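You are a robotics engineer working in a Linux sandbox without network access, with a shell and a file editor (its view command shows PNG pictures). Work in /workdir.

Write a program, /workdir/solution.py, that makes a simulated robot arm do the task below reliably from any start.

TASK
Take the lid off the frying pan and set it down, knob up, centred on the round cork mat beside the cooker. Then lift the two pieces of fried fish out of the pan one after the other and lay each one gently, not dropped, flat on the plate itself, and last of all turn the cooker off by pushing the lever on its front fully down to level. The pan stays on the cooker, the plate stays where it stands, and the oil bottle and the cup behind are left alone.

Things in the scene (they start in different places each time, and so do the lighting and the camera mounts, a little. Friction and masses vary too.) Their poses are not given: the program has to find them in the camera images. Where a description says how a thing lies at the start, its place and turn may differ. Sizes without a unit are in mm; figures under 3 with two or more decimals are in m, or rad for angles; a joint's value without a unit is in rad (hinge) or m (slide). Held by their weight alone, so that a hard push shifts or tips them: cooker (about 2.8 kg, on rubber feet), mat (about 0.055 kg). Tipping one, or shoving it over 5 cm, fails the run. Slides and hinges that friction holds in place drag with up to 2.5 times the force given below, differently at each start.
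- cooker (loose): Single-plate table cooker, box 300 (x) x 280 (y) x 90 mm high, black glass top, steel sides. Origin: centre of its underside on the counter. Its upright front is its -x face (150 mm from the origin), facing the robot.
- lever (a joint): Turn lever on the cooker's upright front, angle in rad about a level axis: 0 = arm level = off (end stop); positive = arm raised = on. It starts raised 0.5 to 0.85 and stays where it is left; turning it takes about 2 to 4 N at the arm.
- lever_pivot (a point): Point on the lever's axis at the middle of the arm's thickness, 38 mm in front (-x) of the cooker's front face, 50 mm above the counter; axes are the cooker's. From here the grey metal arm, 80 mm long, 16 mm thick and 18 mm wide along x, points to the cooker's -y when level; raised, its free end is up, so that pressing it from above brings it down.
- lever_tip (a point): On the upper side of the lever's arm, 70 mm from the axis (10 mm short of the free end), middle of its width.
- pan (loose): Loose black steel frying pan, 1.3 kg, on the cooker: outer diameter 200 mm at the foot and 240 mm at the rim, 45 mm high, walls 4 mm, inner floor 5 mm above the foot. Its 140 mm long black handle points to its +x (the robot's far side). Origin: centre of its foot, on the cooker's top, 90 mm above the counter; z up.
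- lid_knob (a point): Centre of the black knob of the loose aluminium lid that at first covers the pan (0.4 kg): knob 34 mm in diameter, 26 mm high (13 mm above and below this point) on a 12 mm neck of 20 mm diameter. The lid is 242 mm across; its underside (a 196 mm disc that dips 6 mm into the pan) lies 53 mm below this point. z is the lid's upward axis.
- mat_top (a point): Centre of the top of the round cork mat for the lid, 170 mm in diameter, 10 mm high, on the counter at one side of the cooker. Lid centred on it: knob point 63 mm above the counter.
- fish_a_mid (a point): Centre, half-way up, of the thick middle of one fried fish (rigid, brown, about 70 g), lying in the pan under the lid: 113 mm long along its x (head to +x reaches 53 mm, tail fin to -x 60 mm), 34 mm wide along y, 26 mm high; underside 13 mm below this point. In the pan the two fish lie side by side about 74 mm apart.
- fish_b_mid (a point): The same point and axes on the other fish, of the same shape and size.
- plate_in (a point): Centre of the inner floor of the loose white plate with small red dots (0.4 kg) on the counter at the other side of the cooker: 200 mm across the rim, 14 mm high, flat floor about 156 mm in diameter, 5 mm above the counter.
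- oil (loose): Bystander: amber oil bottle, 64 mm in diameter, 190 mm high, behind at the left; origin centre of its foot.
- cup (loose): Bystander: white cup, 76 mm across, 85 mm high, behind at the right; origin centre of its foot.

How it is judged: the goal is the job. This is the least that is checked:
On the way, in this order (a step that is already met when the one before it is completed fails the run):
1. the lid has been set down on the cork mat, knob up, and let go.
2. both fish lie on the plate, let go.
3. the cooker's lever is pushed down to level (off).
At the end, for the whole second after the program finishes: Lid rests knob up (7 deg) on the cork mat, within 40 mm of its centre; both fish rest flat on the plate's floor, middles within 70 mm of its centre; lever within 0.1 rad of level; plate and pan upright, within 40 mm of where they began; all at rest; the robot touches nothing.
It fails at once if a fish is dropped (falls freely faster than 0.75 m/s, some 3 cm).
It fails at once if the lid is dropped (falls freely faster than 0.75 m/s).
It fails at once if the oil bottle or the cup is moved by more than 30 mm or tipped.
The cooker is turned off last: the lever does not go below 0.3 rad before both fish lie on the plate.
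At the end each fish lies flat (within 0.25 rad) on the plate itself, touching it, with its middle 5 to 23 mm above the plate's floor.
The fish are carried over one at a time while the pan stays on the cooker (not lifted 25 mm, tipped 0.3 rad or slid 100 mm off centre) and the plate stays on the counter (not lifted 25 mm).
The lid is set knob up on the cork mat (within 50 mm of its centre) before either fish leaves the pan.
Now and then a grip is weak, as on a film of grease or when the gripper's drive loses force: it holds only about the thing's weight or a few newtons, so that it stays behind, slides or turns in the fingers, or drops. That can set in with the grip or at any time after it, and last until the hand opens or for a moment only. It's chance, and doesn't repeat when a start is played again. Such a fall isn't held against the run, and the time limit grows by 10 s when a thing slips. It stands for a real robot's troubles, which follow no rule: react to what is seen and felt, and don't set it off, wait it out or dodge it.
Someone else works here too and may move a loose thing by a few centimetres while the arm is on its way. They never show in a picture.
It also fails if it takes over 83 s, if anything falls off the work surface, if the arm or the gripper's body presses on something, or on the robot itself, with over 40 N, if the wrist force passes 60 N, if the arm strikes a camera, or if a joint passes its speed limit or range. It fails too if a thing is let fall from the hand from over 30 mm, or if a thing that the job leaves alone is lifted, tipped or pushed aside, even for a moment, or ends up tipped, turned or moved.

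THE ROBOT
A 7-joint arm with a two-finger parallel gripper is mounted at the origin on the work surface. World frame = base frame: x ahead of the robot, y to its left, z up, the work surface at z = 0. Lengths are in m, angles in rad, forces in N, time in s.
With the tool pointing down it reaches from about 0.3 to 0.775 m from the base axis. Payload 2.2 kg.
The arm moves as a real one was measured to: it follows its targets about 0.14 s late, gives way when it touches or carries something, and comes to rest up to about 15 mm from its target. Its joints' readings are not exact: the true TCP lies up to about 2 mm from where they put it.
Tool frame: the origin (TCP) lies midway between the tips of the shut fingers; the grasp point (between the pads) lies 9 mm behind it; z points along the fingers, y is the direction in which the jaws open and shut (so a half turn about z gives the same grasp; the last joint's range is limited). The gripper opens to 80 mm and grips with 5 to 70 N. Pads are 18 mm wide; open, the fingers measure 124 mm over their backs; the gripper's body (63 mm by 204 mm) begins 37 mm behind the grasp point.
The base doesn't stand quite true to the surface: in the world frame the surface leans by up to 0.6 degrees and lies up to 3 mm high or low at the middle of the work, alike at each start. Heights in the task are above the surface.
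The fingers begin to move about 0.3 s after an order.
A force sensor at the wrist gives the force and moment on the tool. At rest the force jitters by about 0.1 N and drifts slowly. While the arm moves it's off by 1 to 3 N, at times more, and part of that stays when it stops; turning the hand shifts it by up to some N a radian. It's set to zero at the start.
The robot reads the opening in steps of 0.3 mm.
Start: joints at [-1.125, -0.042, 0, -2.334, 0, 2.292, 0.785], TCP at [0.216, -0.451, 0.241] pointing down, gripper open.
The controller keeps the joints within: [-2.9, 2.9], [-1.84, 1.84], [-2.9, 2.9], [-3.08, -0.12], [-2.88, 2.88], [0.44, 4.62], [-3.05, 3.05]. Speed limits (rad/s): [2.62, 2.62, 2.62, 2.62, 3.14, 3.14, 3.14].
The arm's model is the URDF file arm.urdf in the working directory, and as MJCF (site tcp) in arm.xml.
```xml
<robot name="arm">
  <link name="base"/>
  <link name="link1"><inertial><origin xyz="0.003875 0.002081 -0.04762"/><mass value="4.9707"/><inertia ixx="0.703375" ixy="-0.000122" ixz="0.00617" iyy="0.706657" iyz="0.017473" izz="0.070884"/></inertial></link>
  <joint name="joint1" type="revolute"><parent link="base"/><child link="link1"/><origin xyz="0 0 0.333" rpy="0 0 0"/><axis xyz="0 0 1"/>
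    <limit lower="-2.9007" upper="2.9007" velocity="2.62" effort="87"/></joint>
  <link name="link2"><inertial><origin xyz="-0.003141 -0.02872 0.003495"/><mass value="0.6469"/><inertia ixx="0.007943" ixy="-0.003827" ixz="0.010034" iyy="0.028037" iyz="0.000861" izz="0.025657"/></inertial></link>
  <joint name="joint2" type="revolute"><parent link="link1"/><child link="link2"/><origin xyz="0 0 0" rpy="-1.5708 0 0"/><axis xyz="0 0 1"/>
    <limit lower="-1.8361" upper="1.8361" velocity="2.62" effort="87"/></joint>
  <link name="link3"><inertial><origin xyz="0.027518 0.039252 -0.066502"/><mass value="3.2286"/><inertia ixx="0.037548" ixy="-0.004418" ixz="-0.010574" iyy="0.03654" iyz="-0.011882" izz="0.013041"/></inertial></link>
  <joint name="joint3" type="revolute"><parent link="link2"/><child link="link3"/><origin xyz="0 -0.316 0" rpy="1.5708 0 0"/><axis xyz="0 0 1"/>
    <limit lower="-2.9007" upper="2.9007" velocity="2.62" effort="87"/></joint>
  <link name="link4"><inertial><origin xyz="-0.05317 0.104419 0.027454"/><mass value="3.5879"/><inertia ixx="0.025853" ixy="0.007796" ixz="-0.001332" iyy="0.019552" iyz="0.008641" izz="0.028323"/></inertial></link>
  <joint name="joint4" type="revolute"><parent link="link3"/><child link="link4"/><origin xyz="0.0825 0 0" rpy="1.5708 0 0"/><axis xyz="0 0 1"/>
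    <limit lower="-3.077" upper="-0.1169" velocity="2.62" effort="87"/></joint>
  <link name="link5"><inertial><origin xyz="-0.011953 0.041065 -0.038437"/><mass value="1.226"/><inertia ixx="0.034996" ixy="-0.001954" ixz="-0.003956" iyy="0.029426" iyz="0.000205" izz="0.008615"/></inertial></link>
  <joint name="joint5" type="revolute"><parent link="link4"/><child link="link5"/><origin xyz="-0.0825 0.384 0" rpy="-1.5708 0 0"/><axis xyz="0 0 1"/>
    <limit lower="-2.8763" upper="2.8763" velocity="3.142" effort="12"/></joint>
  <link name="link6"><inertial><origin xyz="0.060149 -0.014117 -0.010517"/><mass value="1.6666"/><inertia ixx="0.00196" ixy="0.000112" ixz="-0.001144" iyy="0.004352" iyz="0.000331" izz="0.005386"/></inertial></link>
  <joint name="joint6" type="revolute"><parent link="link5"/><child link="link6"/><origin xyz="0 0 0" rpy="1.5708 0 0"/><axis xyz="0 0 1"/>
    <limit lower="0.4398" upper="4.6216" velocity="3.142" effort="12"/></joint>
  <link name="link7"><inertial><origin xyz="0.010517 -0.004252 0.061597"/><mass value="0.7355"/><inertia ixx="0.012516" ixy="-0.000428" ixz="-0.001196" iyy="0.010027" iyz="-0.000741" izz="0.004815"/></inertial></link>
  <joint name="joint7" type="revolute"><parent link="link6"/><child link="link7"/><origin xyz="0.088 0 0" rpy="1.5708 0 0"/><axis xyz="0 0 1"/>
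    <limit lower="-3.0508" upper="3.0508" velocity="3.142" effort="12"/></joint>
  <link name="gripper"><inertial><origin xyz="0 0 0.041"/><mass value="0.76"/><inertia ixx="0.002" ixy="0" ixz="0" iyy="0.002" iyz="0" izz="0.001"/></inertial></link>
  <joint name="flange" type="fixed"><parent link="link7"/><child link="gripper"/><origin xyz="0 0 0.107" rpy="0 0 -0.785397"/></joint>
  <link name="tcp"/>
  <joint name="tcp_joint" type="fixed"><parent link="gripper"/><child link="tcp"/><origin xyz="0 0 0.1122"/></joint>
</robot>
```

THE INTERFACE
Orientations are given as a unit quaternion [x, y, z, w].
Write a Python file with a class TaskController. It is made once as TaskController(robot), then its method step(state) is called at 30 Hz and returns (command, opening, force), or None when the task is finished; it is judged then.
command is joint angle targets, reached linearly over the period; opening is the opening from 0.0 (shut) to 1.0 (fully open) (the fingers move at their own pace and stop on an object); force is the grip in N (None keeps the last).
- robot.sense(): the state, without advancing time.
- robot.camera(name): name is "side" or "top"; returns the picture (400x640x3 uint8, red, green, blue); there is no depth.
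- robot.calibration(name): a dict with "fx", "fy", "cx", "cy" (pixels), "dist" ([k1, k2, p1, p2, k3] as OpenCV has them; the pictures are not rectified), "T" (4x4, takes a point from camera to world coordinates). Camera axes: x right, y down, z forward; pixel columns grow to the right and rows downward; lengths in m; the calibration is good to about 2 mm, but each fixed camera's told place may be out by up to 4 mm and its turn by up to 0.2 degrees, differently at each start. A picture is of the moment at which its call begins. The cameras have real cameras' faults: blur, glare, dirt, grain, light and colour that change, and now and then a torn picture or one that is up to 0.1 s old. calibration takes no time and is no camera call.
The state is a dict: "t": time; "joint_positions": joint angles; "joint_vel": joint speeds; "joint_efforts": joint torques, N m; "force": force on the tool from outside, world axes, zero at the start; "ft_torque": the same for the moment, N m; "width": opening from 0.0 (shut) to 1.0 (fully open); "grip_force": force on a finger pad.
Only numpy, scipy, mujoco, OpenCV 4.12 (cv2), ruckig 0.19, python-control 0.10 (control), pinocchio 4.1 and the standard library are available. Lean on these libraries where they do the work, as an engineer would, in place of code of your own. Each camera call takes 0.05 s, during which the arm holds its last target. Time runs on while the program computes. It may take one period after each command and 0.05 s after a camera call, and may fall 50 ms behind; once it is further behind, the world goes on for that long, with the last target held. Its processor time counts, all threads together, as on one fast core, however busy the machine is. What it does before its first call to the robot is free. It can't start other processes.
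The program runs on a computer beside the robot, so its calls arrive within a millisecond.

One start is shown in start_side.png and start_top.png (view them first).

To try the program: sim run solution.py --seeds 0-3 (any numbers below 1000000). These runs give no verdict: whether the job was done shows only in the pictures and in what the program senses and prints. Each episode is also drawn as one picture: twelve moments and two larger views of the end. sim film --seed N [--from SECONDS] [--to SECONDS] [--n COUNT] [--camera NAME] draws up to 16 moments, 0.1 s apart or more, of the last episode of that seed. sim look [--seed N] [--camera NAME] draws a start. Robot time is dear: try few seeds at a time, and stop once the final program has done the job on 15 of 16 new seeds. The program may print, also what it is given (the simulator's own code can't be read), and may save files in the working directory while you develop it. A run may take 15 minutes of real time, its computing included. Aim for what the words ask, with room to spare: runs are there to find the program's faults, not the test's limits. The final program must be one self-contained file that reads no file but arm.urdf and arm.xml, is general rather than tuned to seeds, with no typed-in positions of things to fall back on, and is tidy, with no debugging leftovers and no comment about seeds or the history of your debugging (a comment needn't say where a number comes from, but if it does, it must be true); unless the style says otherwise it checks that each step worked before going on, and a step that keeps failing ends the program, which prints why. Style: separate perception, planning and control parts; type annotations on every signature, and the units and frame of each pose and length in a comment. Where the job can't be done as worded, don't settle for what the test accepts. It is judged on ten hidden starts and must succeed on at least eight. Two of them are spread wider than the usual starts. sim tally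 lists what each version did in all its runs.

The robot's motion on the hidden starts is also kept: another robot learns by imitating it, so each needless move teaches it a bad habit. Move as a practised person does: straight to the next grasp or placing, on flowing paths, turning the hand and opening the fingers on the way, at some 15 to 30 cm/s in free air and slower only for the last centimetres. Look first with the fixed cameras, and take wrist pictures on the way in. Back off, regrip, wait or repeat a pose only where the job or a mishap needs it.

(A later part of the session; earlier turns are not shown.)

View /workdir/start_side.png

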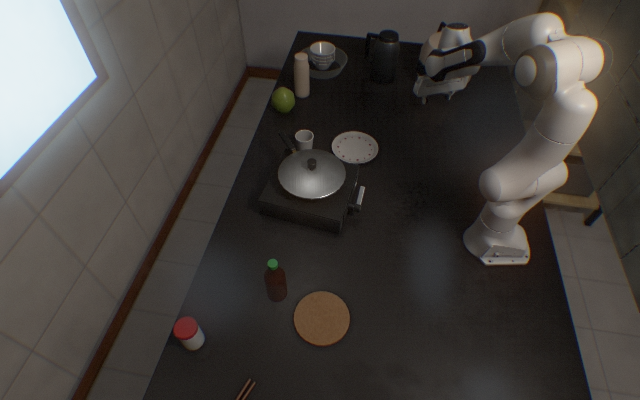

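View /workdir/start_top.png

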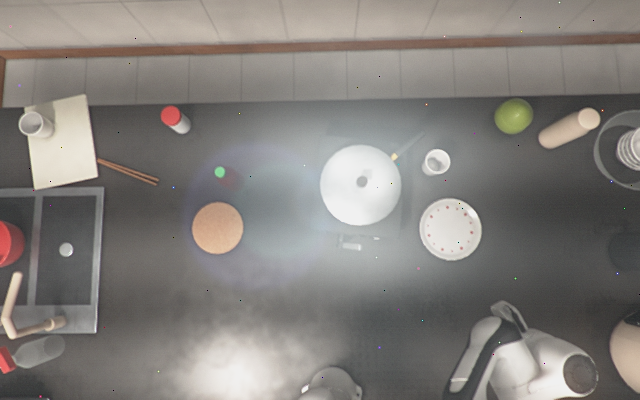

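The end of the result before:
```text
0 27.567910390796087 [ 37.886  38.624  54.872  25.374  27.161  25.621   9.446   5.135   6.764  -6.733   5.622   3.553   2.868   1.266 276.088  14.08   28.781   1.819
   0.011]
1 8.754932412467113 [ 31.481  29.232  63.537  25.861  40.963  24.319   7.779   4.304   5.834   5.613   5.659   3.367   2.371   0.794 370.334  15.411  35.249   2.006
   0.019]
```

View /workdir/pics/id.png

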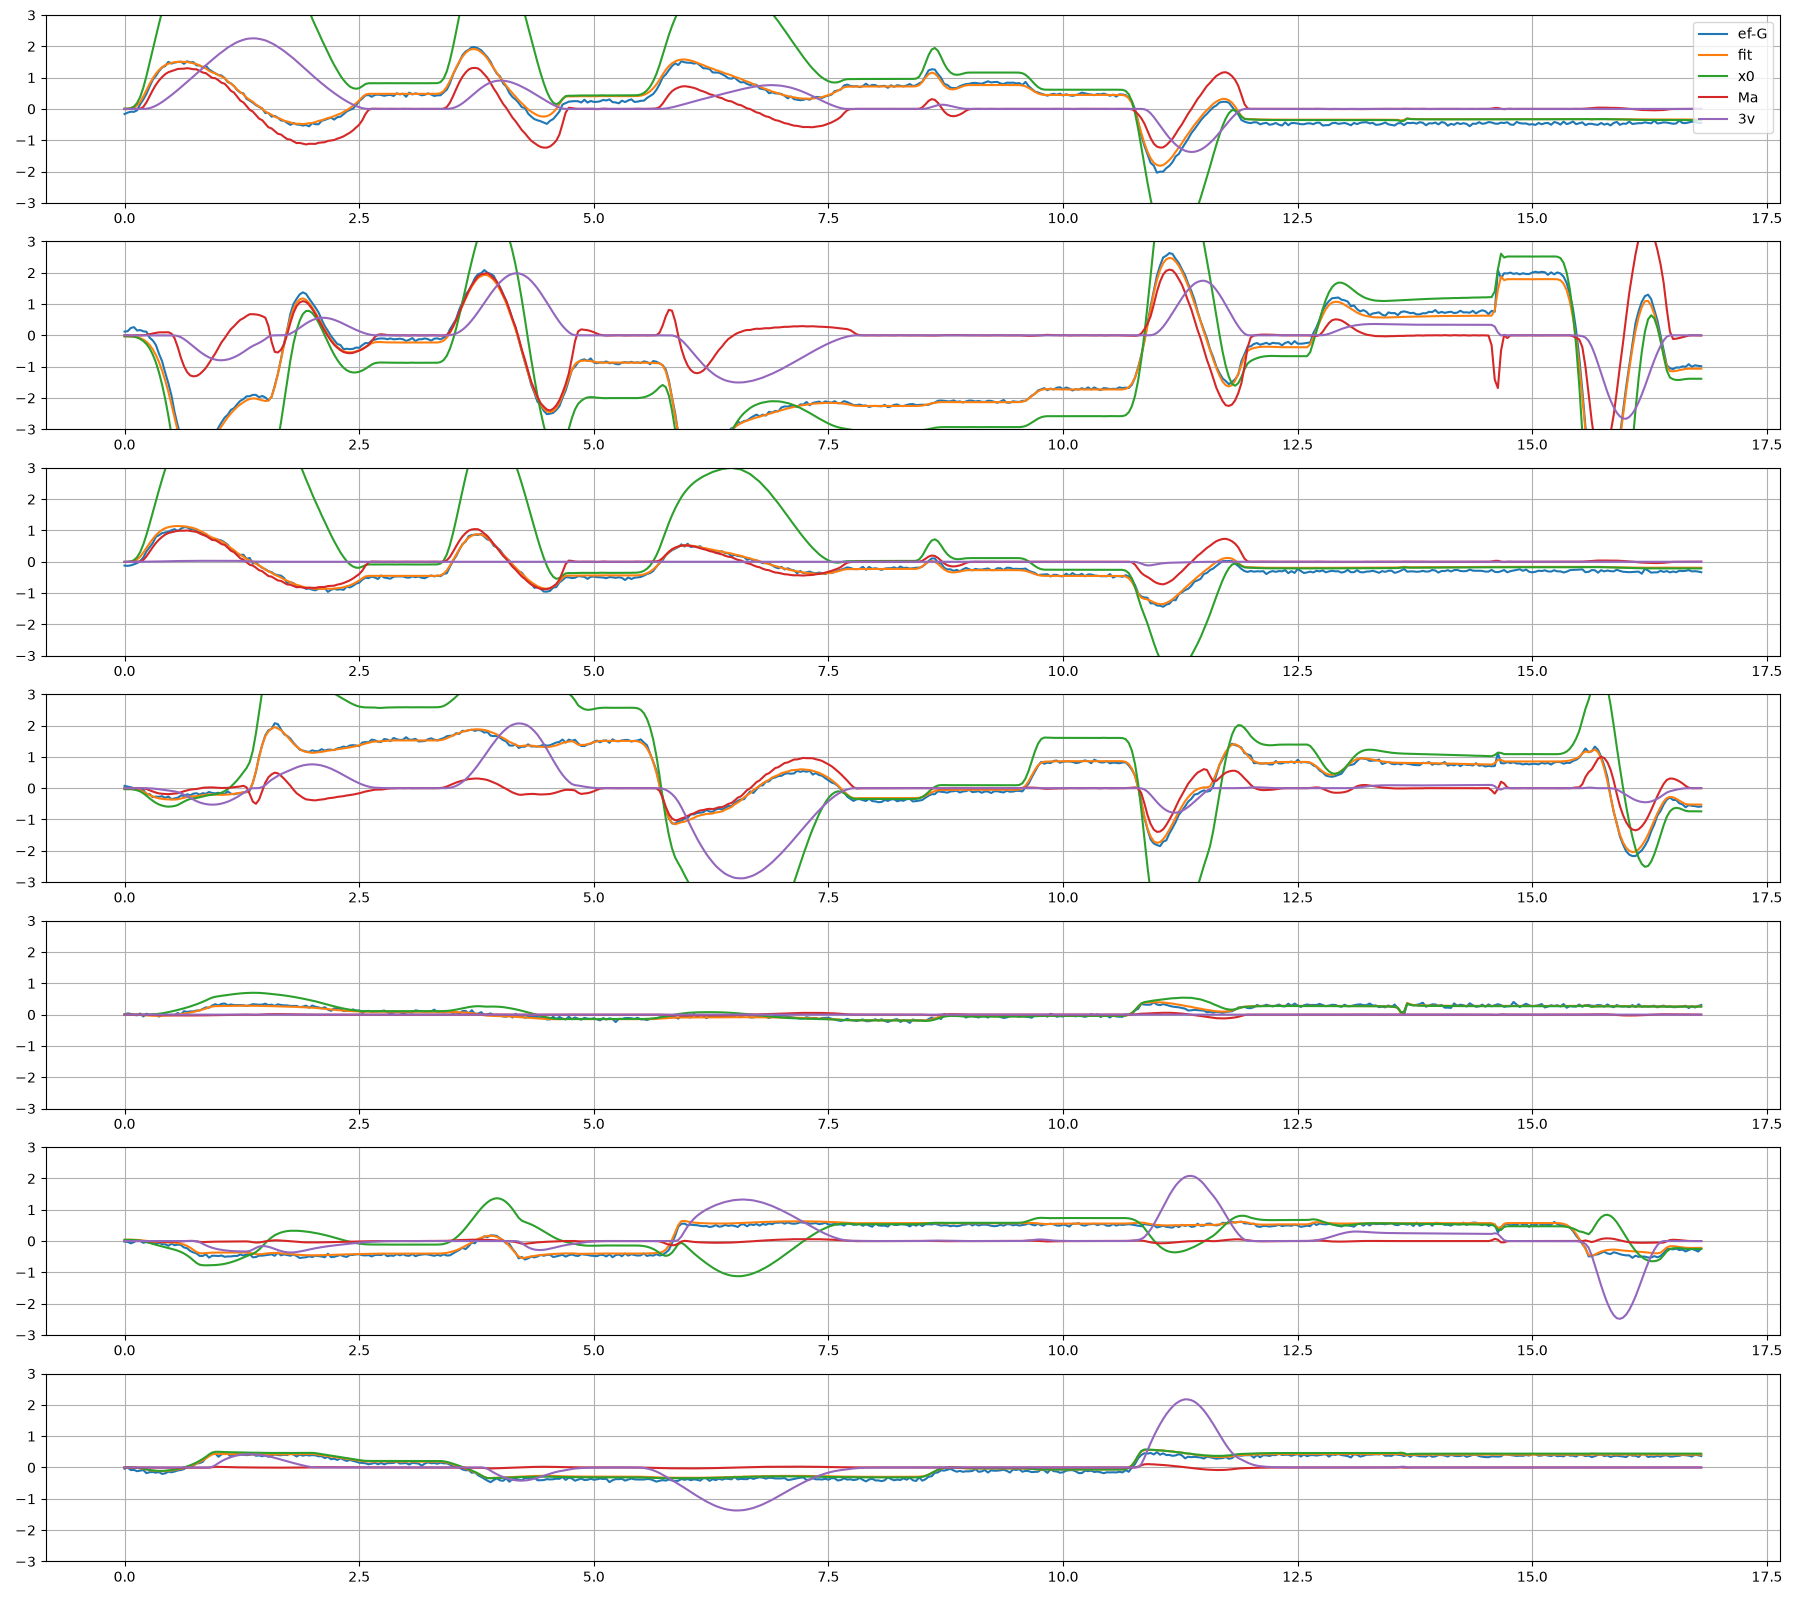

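```bash
cd /workdir; cat > dev/p1.py <<'E'
import numpy as np, cv2, pickle, time
from scipy.optimize import least_squares
cv2.setNumThreads(1)
np.set_printoptions(precision=1,suppress=True,linewidth=170)
class Camera:
    def __init__(s,c):
        s.f=np.array([c['fx'],c['fy']]);s.c=np.array([c['cx'],c['cy']]);s.dist=np.array(c['dist']);s.R=c['T'][:3,:3].copy();s.o=c['T'][:3,3].copy()
    def project(s,P):
        L=(P-s.o)@s.R; x=L[...,0]/L[...,2];y=L[...,1]/L[...,2];k1,k2,p1,p2,k3=s.dist
        r=x*x+y*y;g=1+r*(k1+r*(k2+r*k3))
        return np.stack([x*g+2*p1*x*y+p2*(r+2*x*x),y*g+p1*(r+2*y*y)+2*p2*x*y],-1)*s.f+s.c
def grid(c,h,z,res):
    xs=c[0]+np.arange(-round(h[0]/res),round(h[0]/res)+1)*res;ys=c[1]+np.arange(-round(h[1]/res),round(h[1]/res)+1)*res
    X,Y=np.meshgrid(xs,ys,indexing='ij');return np.stack([X,Y,np.full_like(X,z)],-1)
class View:
    def __init__(s,cam,img):
        s.cam=cam; im=cv2.GaussianBlur(img.astype('f4'),(0,0),.6)
        g=s.sample(im,grid((.5,0),(.25,.5),0,.025)).reshape(-1,3)+5
        w=np.median(g/g.mean(1,keepdims=True),0); im=im/w.astype('f4'); s.im=im
        s.light=im.mean(2); s.warm=im[...,0]-im[...,2]; s.green=im[...,1]-np.maximum(im[...,0],im[...,2])
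    def sample(s,ch,P):
        u=s.cam.project(P).astype('f4'); return cv2.remap(ch,u,None,cv2.INTER_LINEAR,borderMode=cv2.BORDER_REPLICATE)
def ringmap(v,ch,P,r,res):
    I=cv2.GaussianBlur(v.sample(getattr(v,ch),P),(0,0),.8); gx,gy=np.gradient(I); m=np.hypot(gx,gy); n=m+3*np.median(m)+1
    k=int(r/res)+3; a,b=np.mgrid[-k:k+1,-k:k+1]; d=np.hypot(a,b)+1e-6; w=np.exp(-.5*((d-r/res)/.7)**2); w/=w.sum()
    return cv2.filter2D(gx/n,-1,-w*a/d,borderType=cv2.BORDER_CONSTANT)+cv2.filter2D(gy/n,-1,-w*b/d,borderType=cv2.BORDER_CONSTANT)
def refine(v,ch,c,r):
    a=np.linspace(0,2*np.pi,72,endpoint=False);n=np.stack([np.cos(a),np.sin(a),0*a],1);o=np.arange(-12,13)*.001
    c=c.copy()
    for it in range(2):
        I=v.sample(getattr(v,ch),c+n[:,None]*(r+o)[None,:,None]); g=-np.gradient(cv2.GaussianBlur(I,(7,1),1.5),axis=1)
        k=g.argmax(1);pk=g.max(1); w=np.clip(g-.6*pk[:,None],0,None)*(abs(np.arange(25)-k[:,None])<5); off=(w*o).sum(1)/(w.sum(1)+1e-9)
        W0=((k>0)&(k<24))*np.clip(pk/np.percentile(pk,75)*2,0,1); A=np.c_[n[:,:2],np.ones(72)];W=W0
        for _ in range(6):
            x=np.linalg.lstsq(A*W[:,None],off*W,rcond=None)[0]; e=off-A@x; W=W0/(1+(e/.002)**2)
        c[:2]+=x[:2]
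    return np.r_[c[:2]*1e3,x[2]*1e3,100*np.mean(abs(e)<.002)]
def load(i):
    d=pickle.load(open(f'data/s{i}.pkl','rb')); return [View(Camera(d['cal_'+c]),np.median(d[c],0)) for c in('top','side')]
if __name__=='__main__':
  for i in range(16):
    V=load(i)
    for name,ch,r,z in (('lid','light',.121,.137),('plate','light',.1,.013),('mat','warm',.085,.008)):
        t=time.time();P=grid((.52,0),(.4,.68),z,.005); S=[ringmap(v,ch,P,r,.005) for v in V]; T=S[0]+S[1]; k=np.unravel_index(T.argmax(),T.shape)
        T2=np.where(np.linalg.norm(P-P[k],axis=2)>.05,T,0)
        a,b=[refine(v,ch,P[k],r) for v in V]
        print(i,name,'%.2f %.2f next %.2f'%(S[0][k],S[1][k],T2.max()),a,b,(b-a)[:2],int(1e3*(time.time()-t)))
E
python dev/p1.py
```

```text
0 lid 0.86 0.77 next 0.61 [677.1 -59.3  -0.1  93.1] [675.5 -56.1  -1.2  94.4] [-1.6  3.2] 89
0 plate 0.86 0.93 next 0.85 [394.  345.1   1.  100. ] [392.3 344.5  -0.6 100. ] [-1.8 -0.6] 56
0 mat 0.90 0.89 next 0.47 [ 501.4 -427.3    0.7  100. ] [ 500.5 -422.8    1.4   73.6] [-0.9  4.5] 54
1 lid 0.85 0.81 next 0.60 [681.7 115.7  -0.6  97.2] [683.7 110.6  -0.7  98.6] [ 2.  -5.2] 66
1 plate 0.88 0.91 next 0.69 [538.2 433.4   1.5 100. ] [539.1 427.5   0.  100. ] [ 0.9 -5.9] 79
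1 mat 0.92 0.88 next 0.51 [ 571.1 -302.3    0.7  100. ] [ 571.9 -306.4    3.8   83.3] [ 0.8 -4.1] 63
2 lid 0.86 0.85 next 0.45 [644.   31.7  -0.   98.6] [646.   31.9  -0.9  94.4] [2.  0.2] 67
2 plate 0.88 0.92 next 0.51 [ 467.9 -434.4    0.1  100. ] [ 470.4 -429.9   -0.3  100. ] [2.4 4.5] 77
2 mat 0.76 0.92 next 0.40 [459.2 429.9   0.9 100. ] [461.4 433.2   0.6 100. ] [2.2 3.3] 82
3 lid 0.85 0.84 next 0.67 [616.  -35.   -0.1  86.1] [618.4 -32.8  -0.3  95.8] [2.4 2.2] 78
3 plate 0.91 0.91 next 0.68 [375.2 416.8   0.8 100. ] [378.6 419.1  -0.2 100. ] [3.3 2.3] 74
3 mat 0.86 0.86 next 0.43 [ 467.3 -372.9    1.   100. ] [ 469.2 -371.2    3.2   81.9] [1.9 1.7] 96
4 lid 0.86 0.79 next 0.55 [627.4 -36.3  -0.4  98.6] [628.7 -35.9  -0.7  98.6] [1.2 0.3] 96
4 plate 0.90 0.86 next 0.76 [ 410.9 -271.4    0.4  100. ] [ 412.2 -269.8   -0.7   93.1] [1.3 1.6] 108
4 mat 0.90 0.74 next 0.45 [526.9 387.6   1.2 100. ] [526.4 390.3   0.1  91.7] [-0.4  2.7] 84
5 lid 0.83 0.85 next 0.50 [630.3 101.   -0.4  94.4] [633.4 100.5  -1.   95.8] [ 3.1 -0.4] 77
5 plate 0.76 0.91 next 0.73 [444.  448.    1.4 100. ] [443.9 447.    0.2 100. ] [-0.1 -1. ] 67
5 mat 0.92 0.81 next 0.50 [ 492.2 -300.3    0.4  100. ] [ 495.3 -298.9    4.7   84.7] [3.1 1.4] 61
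6 lid 0.84 0.80 next 0.48 [ 656.9 -133.4   -0.1  100. ] [ 657.1 -132.2    0.2   94.4] [0.2 1.2] 67
6 plate 0.88 0.89 next 0.66 [432.4 451.3   1.3 100. ] [433.3 453.9   0.1 100. ] [0.9 2.7] 89
6 mat 0.71 0.85 next 0.43 [ 468.  -482.6    0.9   94.4] [ 466.  -483.3    1.5   77.8] [-2.  -0.7] 76
7 lid 0.90 0.88 next 0.57 [654.3 -23.   -0.1  93.1] [657.9 -21.4  -0.  100. ] [3.6 1.6] 71
7 plate 0.91 0.93 next 0.72 [491.1 321.9   0.8 100. ] [493.7 323.6   0.1 100. ] [2.7 1.8] 79
7 mat 0.91 0.89 next 0.44 [ 386.8 -421.     0.6  100. ] [ 388.6 -419.3    1.8   93.1] [1.8 1.7] 81
8 lid 0.89 0.84 next 0.66 [691.7   1.2  -0.1  91.7] [691.9  -3.9  -0.3 100. ] [ 0.2 -5.1] 84
8 plate 0.90 0.89 next 0.65 [ 376.3 -412.2    0.4  100. ] [ 375.6 -415.1   -0.3   98.6] [-0.7 -2.9] 70
8 mat 0.87 0.87 next 0.39 [598.4 336.5   1.4 100. ] [597.8 335.2   0.7 100. ] [-0.6 -1.4] 63
9 lid 0.70 0.84 next 0.41 [657.8  29.4   0.8  91.7] [654.5  35.3  -2.1  95.8] [-3.2  5.9] 90
9 plate 0.81 0.89 next 0.75 [ 477.7 -438.5    1.4   98.6] [ 475.8 -425.9   -1.2  100. ] [-1.9 12.6] 107
9 mat 0.25 0.84 next 0.46 [401.  404.    3.3  79.2] [392.8 410.3   0.4 100. ] [-8.2  6.3] 67
10 lid 0.87 0.68 next 0.53 [673.4 -66.2  -0.3  90.3] [679.5 -63.9  -0.9  97.2] [6.1 2.3] 67
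10 plate 0.88 0.90 next 0.76 [ 386.1 -451.7   -0.1  100. ] [ 392.3 -446.8   -0.8   95.8] [6.2 5. ] 62
10 mat 0.86 0.91 next 0.49 [470.1 373.5   2.5 100. ] [474.1 377.    0.3 100. ] [4.  3.5] 60
11 lid 0.76 0.64 next 0.28 [ 626.9 -121.8    0.2  100. ] [ 638.2 -122.6   -0.4   97.2] [11.2 -0.7] 83
11 plate 0.78 0.81 next 0.62 [415.8 261.9   0.9 100. ] [425.5 261.1  -0.4 100. ] [ 9.7 -0.8] 78
11 mat 0.55 0.86 next 0.59 [ 355.  -443.5    2.9   84.7] [ 366.9 -445.6    0.9   87.5] [11.9 -2.1] 75
12 lid 0.82 0.76 next 0.52 [675.9  52.    0.5 100. ] [680.   47.4  -0.4  80.6] [ 4.1 -4.5] 95
12 plate 0.86 0.86 next 0.71 [594.  355.6   1.4 100. ] [596.3 349.9  -0.3 100. ] [ 2.3 -5.7] 114
12 mat 0.79 0.89 next 0.46 [ 498.  -359.8    2.6  100. ] [ 501.6 -365.7    0.2  100. ] [ 3.6 -6. ] 90
13 lid 0.80 0.82 next 0.51 [636.8 -48.   -0.7 100. ] [630.5 -51.8  -1.2  95.8] [-6.3 -3.8] 82
13 plate 0.87 0.90 next 0.83 [ 475.6 -416.4   -0.3  100. ] [ 469.3 -417.6   -0.4  100. ] [-6.3 -1.3] 78
13 mat 0.80 0.88 next 0.39 [481.5 324.6   0.  100. ] [473.7 322.3   0.6 100. ] [-7.8 -2.4] 73
14 lid 0.80 0.78 next 0.46 [622.9 -91.8  -1.   97.2] [627.6 -96.   -0.3 100. ] [ 4.7 -4.2] 85
14 plate 0.85 0.90 next 0.64 [552.1 444.4   0.7  98.6] [556.1 438.5  -0.2 100. ] [ 4.1 -5.9] 76
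14 mat 0.89 0.87 next 0.46 [ 370.9 -430.3    0.5  100. ] [ 374.5 -433.5    1.7   97.2] [ 3.6 -3.2] 71
15 lid 0.85 0.79 next 0.63 [631.3   1.7  -0.4  97.2] [630.1   1.1  -1.2  95.8] [-1.1 -0.6] 54
15 plate 0.91 0.89 next 0.78 [363.1 432.1   0.9 100. ] [363.6 430.2  -0.4 100. ] [ 0.5 -1.8] 55
15 mat 0.90 0.89 next 0.58 [ 520.3 -405.6    0.5  100. ] [ 518.2 -406.9    0.6   98.6] [-2.1 -1.3] 51
```

```bash
cd /workdir; cat > dev/p2.py <<'E'
import sys; sys.path.insert(0,'dev')
from p1 import *
from scipy.optimize import minimize
def axes(yaw,th):
    w=np.array([np.cos(yaw),np.sin(yaw),0]);y=np.array([-np.sin(yaw),np.cos(yaw),0]);z=np.array([0,0,1.])
    return -np.cos(th)*y+np.sin(th)*z,w,np.sin(th)*y+np.cos(th)*z
def pairs(cam,P,yaw,th,s0=.012,e=.0035):
    u,w,n=axes(yaw,th); I=[];O=[]
    for s in np.linspace(.02,.074,6):
        for g in(-1,1): I.append((s,g*(.009-e),.008));O.append((s,g*(.009+e),.008))
    end=(cam.o-P)@u>.08
    for t in(-.005,0,.005):
        I.append((s0+e,t,.008));O.append((s0-e,t,.008))
        if end: I.append((.08,t,-.008+e*1.5));O.append((.08,t,-.008-e*1.5))
        else: I.append((.08-e,t,.008));O.append((.08+e,t,.008))
    return np.array([I,O])@np.array([u,w,n])
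def score(V,P,yaw,th,**k):
    S=0
    for v in V:
        X=pairs(v.cam,P[0],yaw,th,**k); I=v.sample(v.light,P[:,None]+X.reshape(-1,3)).reshape(len(P),2,-1); d=I[:,0]-I[:,1]
        S=S+(d/(abs(d)+25)).mean(1)
    return S/len(V)
def prep(i):
    V=load(i);E=[]
    for name,ch,r,z in (('lid','light',.121,.137),):
        P=grid((.52,0),(.4,.68),z,.005); T=sum(ringmap(v,ch,P,r,.005) for v in V); k=np.unravel_index(T.argmax(),T.shape)
        a,b=[refine(v,ch,P[k],r)[:2]/1e3 for v in V]
    c=(a+b)/2; V[0].cam.o[:2]+=c-a;V[1].cam.o[:2]+=c-b
    return V,c
if __name__=='__main__':
  rows=[]
  for i in range(16):
    V,c=prep(i);t=time.time();best=[]
    for yaw in np.arange(-.7,.71,.1):
        R=np.array([[np.cos(yaw),-np.sin(yaw),0],[np.sin(yaw),np.cos(yaw),0],[0,0,1]])
        P=grid((-.188,.03),(.04,.08),.05,.004).reshape(-1,3)@R.T+np.r_[c,0]
        for th in(.55,.75):
            S=score(V,P,yaw,th);best.append((S.max(),*P[S.argmax(),:2],yaw,th))
    b=max(best);sc=np.array([.004,.004,.1,.1,.004]);x0=np.r_[b[1:],.012]
    f=lambda x:-score(V,np.array([[x[0],x[1],.05]]),x[2],x[3],s0=x[4])[0]
    r=minimize(lambda y:f(x0+y*sc),np.zeros(5),method='Nelder-Mead',options=dict(initial_simplex=np.vstack([np.zeros(5),np.eye(5)]),xatol=.05,fatol=1e-3));x=x0+r.x*sc
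    R=np.array([[np.cos(x[2]),-np.sin(x[2])],[np.sin(x[2]),np.cos(x[2])]])
    print(i,'%.2f %.2f yaw %.2f th %.2f s0 %.1f'%(b[0],-r.fun,x[2],x[3],x[4]*1e3),(x[:2]-c)@R*1e3,time.time()-t)
    row=[]
    for v in V:
        P=np.r_[x[:2],.05];u,w,n=axes(x[2],x[3]);m=v.cam.project(np.r_[c,.1]*.5+P*.5).astype(int)-60;Z=2.1
        im=cv2.resize((255*np.clip(v.im[m[1]:m[1]+120,m[0]:m[0]+120,::-1]/255,0,1)**.6).astype('u1'),None,fx=Z,fy=Z,interpolation=cv2.INTER_CUBIC)
        def dr(Q,col):
            for p in (v.cam.project(np.array(Q))-m+.5)*Z-.5: cv2.circle(im,tuple(np.round(p).astype(int).tolist()),1,col,-1)
        dr([P+s*u+t*w+.008*n for s in(x[4],.08) for t in(-.009,.009)],(0,0,255))
        C=P[:2]+R@[.188,-.04]
        dr([np.r_[C+R@[a,b],.09] for a in(-.15,.15) for b in(-.14,.14)],(0,255,0))
        row.append(im)
    rows.append(np.hstack(row))
  cv2.imwrite('pics/z.png',np.vstack([np.hstack(rows[i:i+4]) for i in range(0,16,4)]))
E
python dev/p2.py
```

View /workdir/pics/z.png

```text
0 0.75 0.77 yaw -0.15 th 0.87 s0 15.2 [-197.7   24.6] 0.21413516998291016
1 0.62 0.64 yaw 0.12 th 0.62 s0 14.0 [-187.6   37.5] 0.18811583518981934
2 0.73 0.76 yaw -0.11 th 0.65 s0 13.3 [-193.5   25. ] 0.16316723823547363
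3 0.80 0.81 yaw -0.10 th 0.69 s0 12.5 [-184.4   36.9] 0.18572449684143066
4 0.68 0.69 yaw -0.23 th 0.55 s0 14.0 [-192.2   42.9] 0.165541410446167
5 0.75 0.76 yaw -0.06 th 0.77 s0 12.8 [-183.5   28.4] 0.2697756290435791
6 0.69 0.70 yaw -0.11 th 0.73 s0 15.3 [-199.8   40.7] 0.2684061527252197
7 0.72 0.75 yaw -0.20 th 0.87 s0 14.4 [-189.1   25.2] 0.2513117790222168
8 0.63 0.67 yaw -0.03 th 0.61 s0 14.2 [-198.1   38.6] 0.29096221923828125
9 0.74 0.78 yaw 0.21 th 0.61 s0 13.9 [-193.9   29.2] 0.2548344135284424
10 0.74 0.71 yaw -0.09 th 0.77 s0 14.3 [-192.7   42.5] 0.28736376762390137
11 0.56 0.60 yaw -0.43 th 0.65 s0 15.6 [-185.4   26.8] 0.286731481552124
12 0.68 0.71 yaw -0.03 th 0.59 s0 6.1 [-189.1   41.1] 0.23898887634277344
13 0.73 0.75 yaw -0.16 th 0.69 s0 14.1 [-184.7   30.2] 0.1814408302307129
14 0.50 0.50 yaw -0.13 th 0.98 s0 14.3 [-193.8   39.2] 0.19751834869384766
15 0.51 0.56 yaw -0.03 th 0.67 s0 2.0 [-192.   42.] 0.24152135848999023
```

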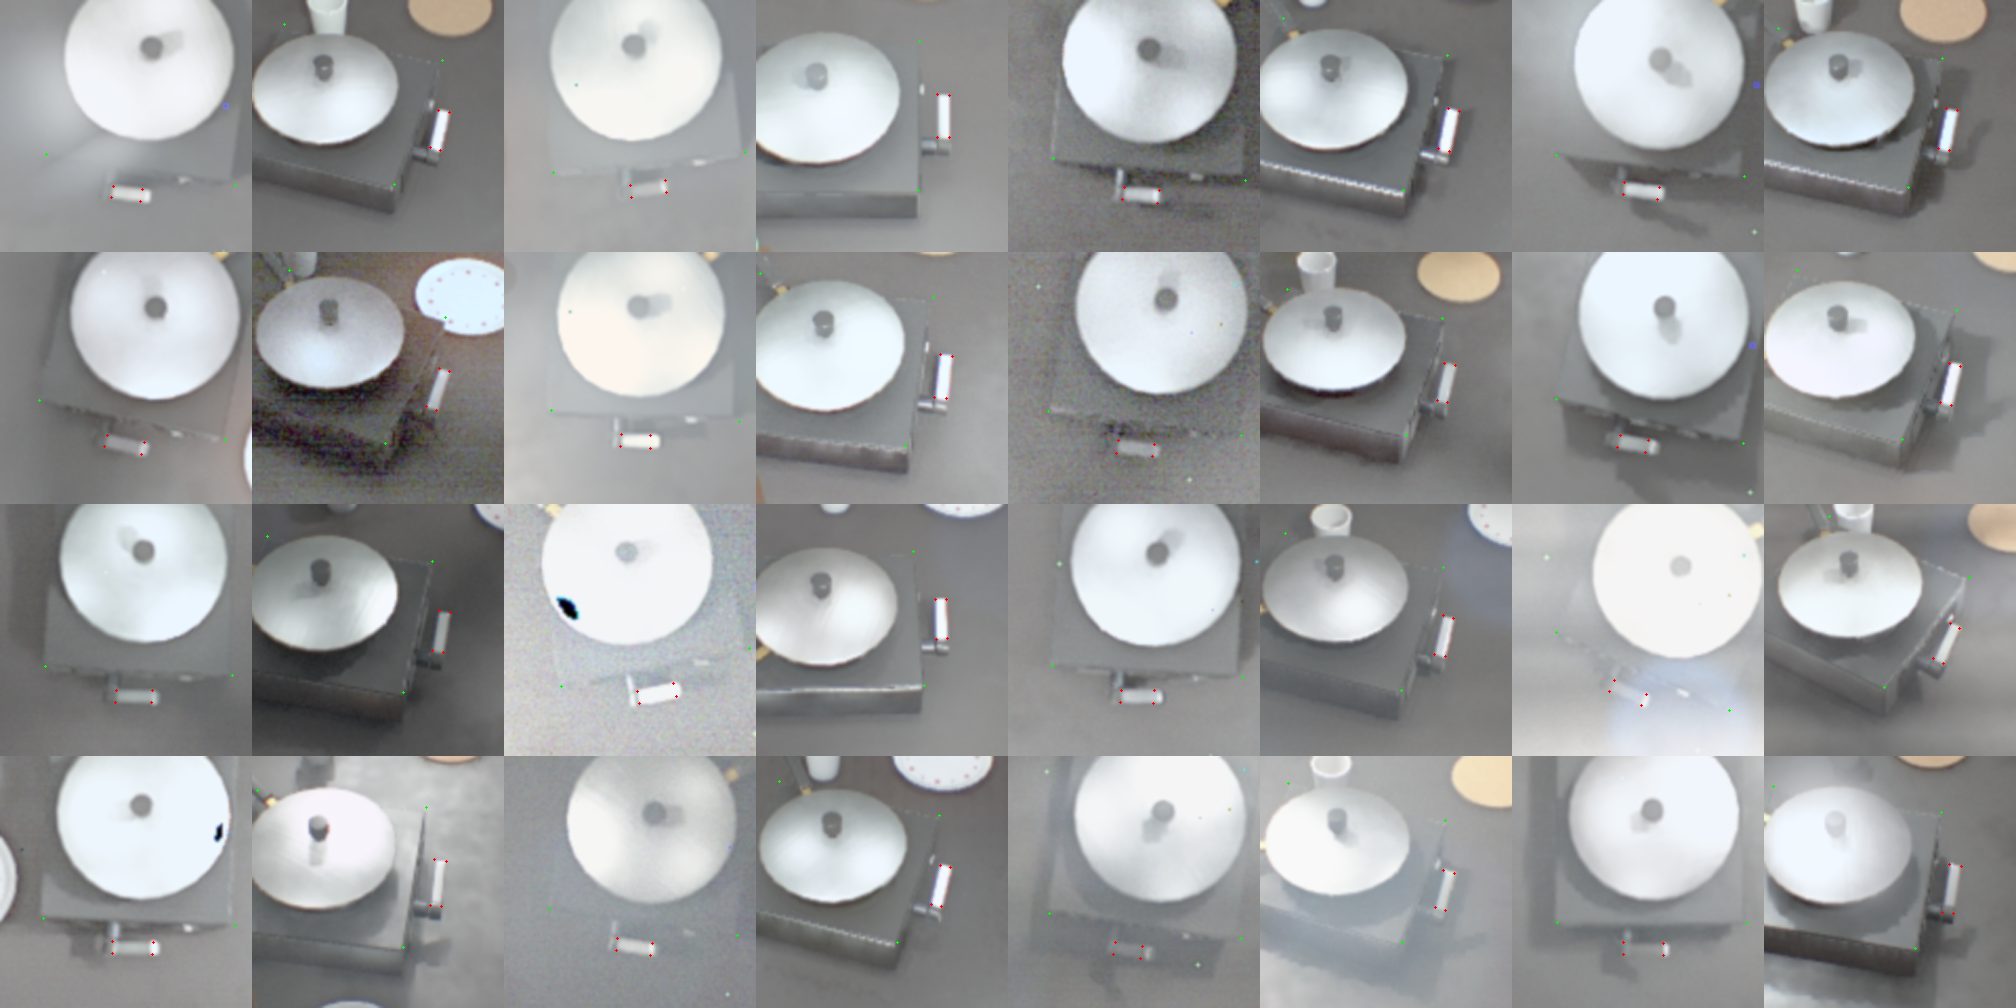

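```bash
cd /workdir; mkdir -p src; cat > src/a_head.py <<'E'
"""Lid to the cork mat, both fish to the plate, cooker off.

Lengths are in m, angles in rad, forces in N and times in s. Points are in the world (base) frame unless a
comment says otherwise. A "pose" is the TCP as [x, y, z, yaw, tilt_x, tilt_y]: the hand points down, its x axis is
turned by yaw about world z (the jaws move across that), and it is then tilted by the level rotation vector.
"""
from __future__ import annotations

from collections import deque
from dataclasses import dataclass, field, replace
from functools import cached_property
from typing import Any, Callable, Generator, Iterable, Sequence

import cv2
import mujoco
import numpy as np
from scipy.optimize import least_squares, minimize
from scipy.spatial.transform import Rotation

Array = np.ndarray
State = dict[str, Any]

PERIOD = 1 / 30  # s
UP = np.array([0.0, 0.0, 1.0])


def heading(yaw: float) -> Array:
    """Level unit vector at yaw (rad) from world x."""
    return np.array([np.cos(yaw), np.sin(yaw), 0.0])


def turn(yaw: float) -> Array:
    """Rotation matrix for yaw (rad) about world z."""
    return np.column_stack([heading(yaw), heading(yaw + np.pi / 2), UP])


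def hand_rotation(pose: Array) -> Array:
    """Tool-to-world rotation matrix of a pose."""
    return Rotation.from_rotvec([pose[4], pose[5], 0.0]).as_matrix() @ turn(pose[3]) @ np.diag([1.0, -1.0, -1.0])
E
cat > src/d_control.py <<'E'


# ---------------------------------------------------------------------------------------------------------------
# Control: kinematics, a smooth reference, and a servo that makes the soft arm follow it
# ---------------------------------------------------------------------------------------------------------------

JOINT_LOW = np.array([-2.9, -1.84, -2.9, -3.08, -2.88, 0.44, -3.05]) + 0.04  # rad
JOINT_HIGH = np.array([2.9, 1.84, 2.9, -0.12, 2.88, 4.62, 3.05]) - 0.04  # rad


class Kinematics:
    """The arm's model. Joint angles q in rad."""

    def __init__(self) -> None:
        self.model = mujoco.MjModel.from_xml_path("arm.xml")
        self.data = mujoco.MjData(self.model)

    def forward(self, q: Array) -> tuple[Array, Array]:
        """TCP position (m, world) and tool-to-world rotation."""
        self.data.qpos[:] = q
        mujoco.mj_kinematics(self.model, self.data)
        mujoco.mj_comPos(self.model, self.data)
        return self.data.site_xpos[0].copy(), self.data.site_xmat[0].reshape(3, 3).copy()

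    def jacobian(self, q: Array, behind: float = 0.0) -> Array:
        """6x7 Jacobian, world axes, of the point on the tool axis that lies `behind` (m) the TCP."""
        tcp, rotation = self.forward(q)
        jac = np.zeros((6, 7))
        mujoco.mj_jac(self.model, self.data, jac[:3], jac[3:], tcp - behind * rotation[:, 2], self.model.nbody - 1)
        return jac

    def inertia_torque(self, q: Array, acceleration: Array) -> Array:
        """Joint torques (N m) for a joint acceleration (rad/s^2)."""
        self.data.qpos[:] = q
        mujoco.mj_fwdPosition(self.model, self.data)
        torque = np.zeros(7)
        mujoco.mj_mulM(self.model, self.data, torque, acceleration)
        return torque

    def inverse(self, pose: Array, q: Array) -> Array:
        """Joint angles near q for a pose, with the elbow kept upright (joint 3 at zero)."""
        wanted = hand_rotation(pose)
        for _ in range(3):
            tcp, rotation = self.forward(q)
            error = np.r_[pose[:3] - tcp, 0.3 * Rotation.from_matrix(wanted @ rotation.T).as_rotvec(), -q[2]]
            jac = np.vstack([self.jacobian(q) * np.repeat([1.0, 0.3], 3)[:, None], np.eye(7)[2]])
            q = np.clip(q + np.linalg.solve(jac.T @ jac + 2e-4 * np.eye(7), jac.T @ error), JOINT_LOW, JOINT_HIGH)
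        return q

    def outline(self, q: Array, width: float) -> list[Capsule]:
        """Capsules that cover the arm, the hand and its fingers (width in m apart)."""
        tcp, rotation = self.forward(q)
        jaw, back = rotation[:, 1], -rotation[:, 2]
        joints = self.data.xpos[[1, 3, 4, 5, 7]].copy()
        parts = [(a, b, 0.085) for a, b in zip(joints[:-1], joints[1:])]
        parts.append((joints[-1], tcp + 0.13 * back, 0.06))
        parts.append((tcp + 0.08 * back - 0.075 * jaw, tcp + 0.08 * back + 0.075 * jaw, 0.046))
        for side in (-jaw, jaw):
            finger = tcp + (width / 2 + 0.009) * side
            parts.append((finger + 0.006 * back, finger + 0.05 * back, 0.015))
        return parts


class Reference:
    """Runs along a route at its speeds; averaging over the last half second rounds corners, starts and stops."""

    TICK = PERIOD / 4  # s
    WEIGHTS = np.convolve(np.ones(36) / 36, np.ones(20) / 20)

    def __init__(self, pose: Array) -> None:
        self.route = np.empty((0, 7))  # rows of pose and speed (m/s) on the way to it
        self.index = 0
        self.history: deque[Array] = deque(maxlen=len(self.WEIGHTS))
        self.spare_time = 0.0
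        self.stop_at(pose)

    def stop_at(self, pose: Array) -> None:
        self.history.extend([pose.copy()] * len(self.WEIGHTS))
        self.follow(np.empty((0, 7)))

    def follow(self, route: Array) -> None:
        self.route, self.index = route, 0

    def advance(self, duration: float) -> None:
        ticks, self.spare_time = divmod(self.spare_time + duration + 1e-9, self.TICK)
        for _ in range(int(ticks)):
            lead, time_left = self.lead, self.TICK
            while self.index < len(self.route) and time_left > 0:
                step = self.route[self.index, :6] - lead
                needed = max(np.linalg.norm(step[:3]) / self.route[self.index, 6], np.linalg.norm(step[3:]) / TURN_SPEED)
                if needed <= time_left:
                    self.index += 1
                lead = lead + step * min(1.0, time_left / max(needed, 1e-9))
                time_left -= needed
            self.history.append(lead)

    @property
    def lead(self) -> Array:
        """The unsmoothed pose on the route, which runs ahead of the smoothed one."""
        return self.history[-1]

    @property
    def pose(self) -> Array:
        return self.WEIGHTS @ np.array(self.history)

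    @property
    def at_end(self) -> bool:
        return self.index >= len(self.route)


class Servo:
    """Joint targets that make up for the arm's lag, friction and sag."""

    # The arm behaves as springs and dampers in the joints and at the flange; fitted to its joint torques.
    JOINT_SPRING = np.diag([40.0, 30.0, 50.0, 25.0, 35.0, 25.0, 10.0])  # N m/rad
    JOINT_DAMPER = np.diag([4.0, 6.0, 5.0, 5.0, 3.0, 2.0, 1.0])  # N m s/rad
    FLANGE_SPRING = np.repeat([380.0, 15.0], 3)[:, None]  # N/m, N m/rad
    FLANGE_DAMPER = np.repeat([36.0, 2.0], 3)[:, None]  # N s/m, N m s/rad
    FRICTION = np.array([0.4, 1.3, 0.0, 0.7, 0.0, 0.45, 0.35])  # N m
    FLANGE_BEHIND = 0.1122  # m behind the TCP
    GAIN = 1.0
    INTEGRAL_GAIN = 6.0  # 1/s
    MAX_SPEED = 2.2  # rad/s

    def __init__(self, kinematics: Kinematics, q: Array) -> None:
        self.kinematics = kinematics
        self.wanted = deque([q.copy()] * 3, maxlen=3)
        self.speed = np.zeros(7)
        self.integral = np.zeros(7)
        self.target = q.copy()

    def command(self, pose: Array, q: Array, elapsed: float, integrate: bool) -> Array:
        """Joint targets (rad) for a pose reached `elapsed` (s) after the last, given the measured angles q."""
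        wanted = self.kinematics.inverse(pose, self.wanted[-1])
        speed = (wanted - self.wanted[-1]) / elapsed
        acceleration = np.clip((speed - self.speed) / elapsed, -5.0, 5.0)
        error = wanted - DELAY * speed + 0.5 * DELAY**2 * acceleration - q
        self.wanted.append(wanted)
        self.speed = speed
        if integrate:
            self.integral = np.clip(self.integral + self.INTEGRAL_GAIN * PERIOD * error, -0.07, 0.07)
        jac = self.kinematics.jacobian(q, self.FLANGE_BEHIND)
        spring = self.JOINT_SPRING + jac.T @ (self.FLANGE_SPRING * jac)
        damper = self.JOINT_DAMPER + jac.T @ (self.FLANGE_DAMPER * jac)
        torque = damper @ speed + self.kinematics.inertia_torque(q, acceleration) + self.FRICTION * np.tanh(speed / 0.02)
        target = wanted + np.linalg.solve(spring, torque) + self.GAIN * error + self.integral
        step = target - self.target
        step *= min(1.0, self.MAX_SPEED * PERIOD / max(np.abs(step).max(), 1e-9))
        self.target = np.clip(self.target + step, JOINT_LOW, JOINT_HIGH)
        return self.target
E
cat > dev/tune.py <<'E'
import numpy as np, mujoco
exec(open('src/a_head.py').read()+open('src/d_control.py').read()); TURN_SPEED=1.5; DELAY=.055
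import matplotlib; matplotlib.use('Agg'); import matplotlib.pyplot as P
def sim(gain,ig,cam,lag=0.02):
    Servo.GAIN=gain;Servo.INTEGRAL_GAIN=ig
    m=mujoco.MjModel.from_xml_path('arm.xml');m.opt.gravity[:]=0;m.opt.timestep=1/600;m.dof_frictionloss[:]=[.45,1.6,.45,.8,.3,.5,.4];m.dof_solimp[:,:2]=.999;m.dof_solref[:,0]=.004;d=mujoco.MjData(m)
    q=np.array([-1.125,-0.042,0,-2.334,0,2.292,0.785]);d.qpos[:]=q;K=Kinematics();p,R=K.forward(q);ref=Reference(np.r_[p,-1.125,0,0]);S=Servo(K,q)
    buf=deque([q]*(int(lag*600)+1),maxlen=int(lag*600)+1);last=q;log=[]
    def run(a,b,n):
        for i in range(n):
            buf.append(a+(b-a)*(i+1)/n);J=K.jacobian(d.qpos,.1122);e=buf[0]-d.qpos
            d.qfrc_applied[:]=S.JOINT_SPRING@e-S.JOINT_DAMPER@d.qvel+J.T@((S.FLANGE_SPRING*J)@e-(S.FLANGE_DAMPER*J)@d.qvel)+[0,.9,0,-.5,0,0,0]*np.array(min(1,d.time));mujoco.mj_step(m,d)
            if i%5==0: log.append(np.r_[d.time,K.forward(d.qpos)[0],ref.pose[:3]])
    k=0;el=PERIOD
    for route in ([[.62,0,.23,-.3,0,0,.28],[.62,0,.19,-.3,0,0,.15],[.62,0,.173,-.3,0,0,.06]],[[.62,0,.22,-.3,0,0,.15],[.45,.4,.2,.5,0,0,.25],[.45,.4,.07,.5,0,0,.2],[.45,.4,.05,.5,0,0,.02]]):
        ref.follow(np.array(route));w=0
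        while w<35:
            w+=ref.at_end;k+=1;look=cam and k%10==0
            dt=PERIOD+.025*look+.025*(cam and k%10==1)
            ref.advance(dt);c=S.command(ref.pose,d.qpos.copy(),dt,True);run(last,c,20);last=c
            if look: run(c,c,30)
    return np.array(log)
f,a=P.subplots(5,2,figsize=(18,14))
for i,c in enumerate(((0,3,0),(1,6,0),(1,6,1),(1.5,10,1),(1,6,1,.05))):
    L=sim(*c);t=L[:,0];a[i,0].plot(t,1e3*(L[:,1:4]-np.array([np.interp(t-.04,t,x) for x in L[:,4:].T]).T));a[i,0].set_ylim(-10,10);a[i,1].plot(t,np.linalg.norm(np.gradient(L[:,1:4],t,axis=0),axis=1));a[i,0].grid();a[i,0].set_title(str(c))
P.tight_layout();P.savefig('pics/id.png')
E
python dev/tune.py
```

View /workdir/pics/id.png

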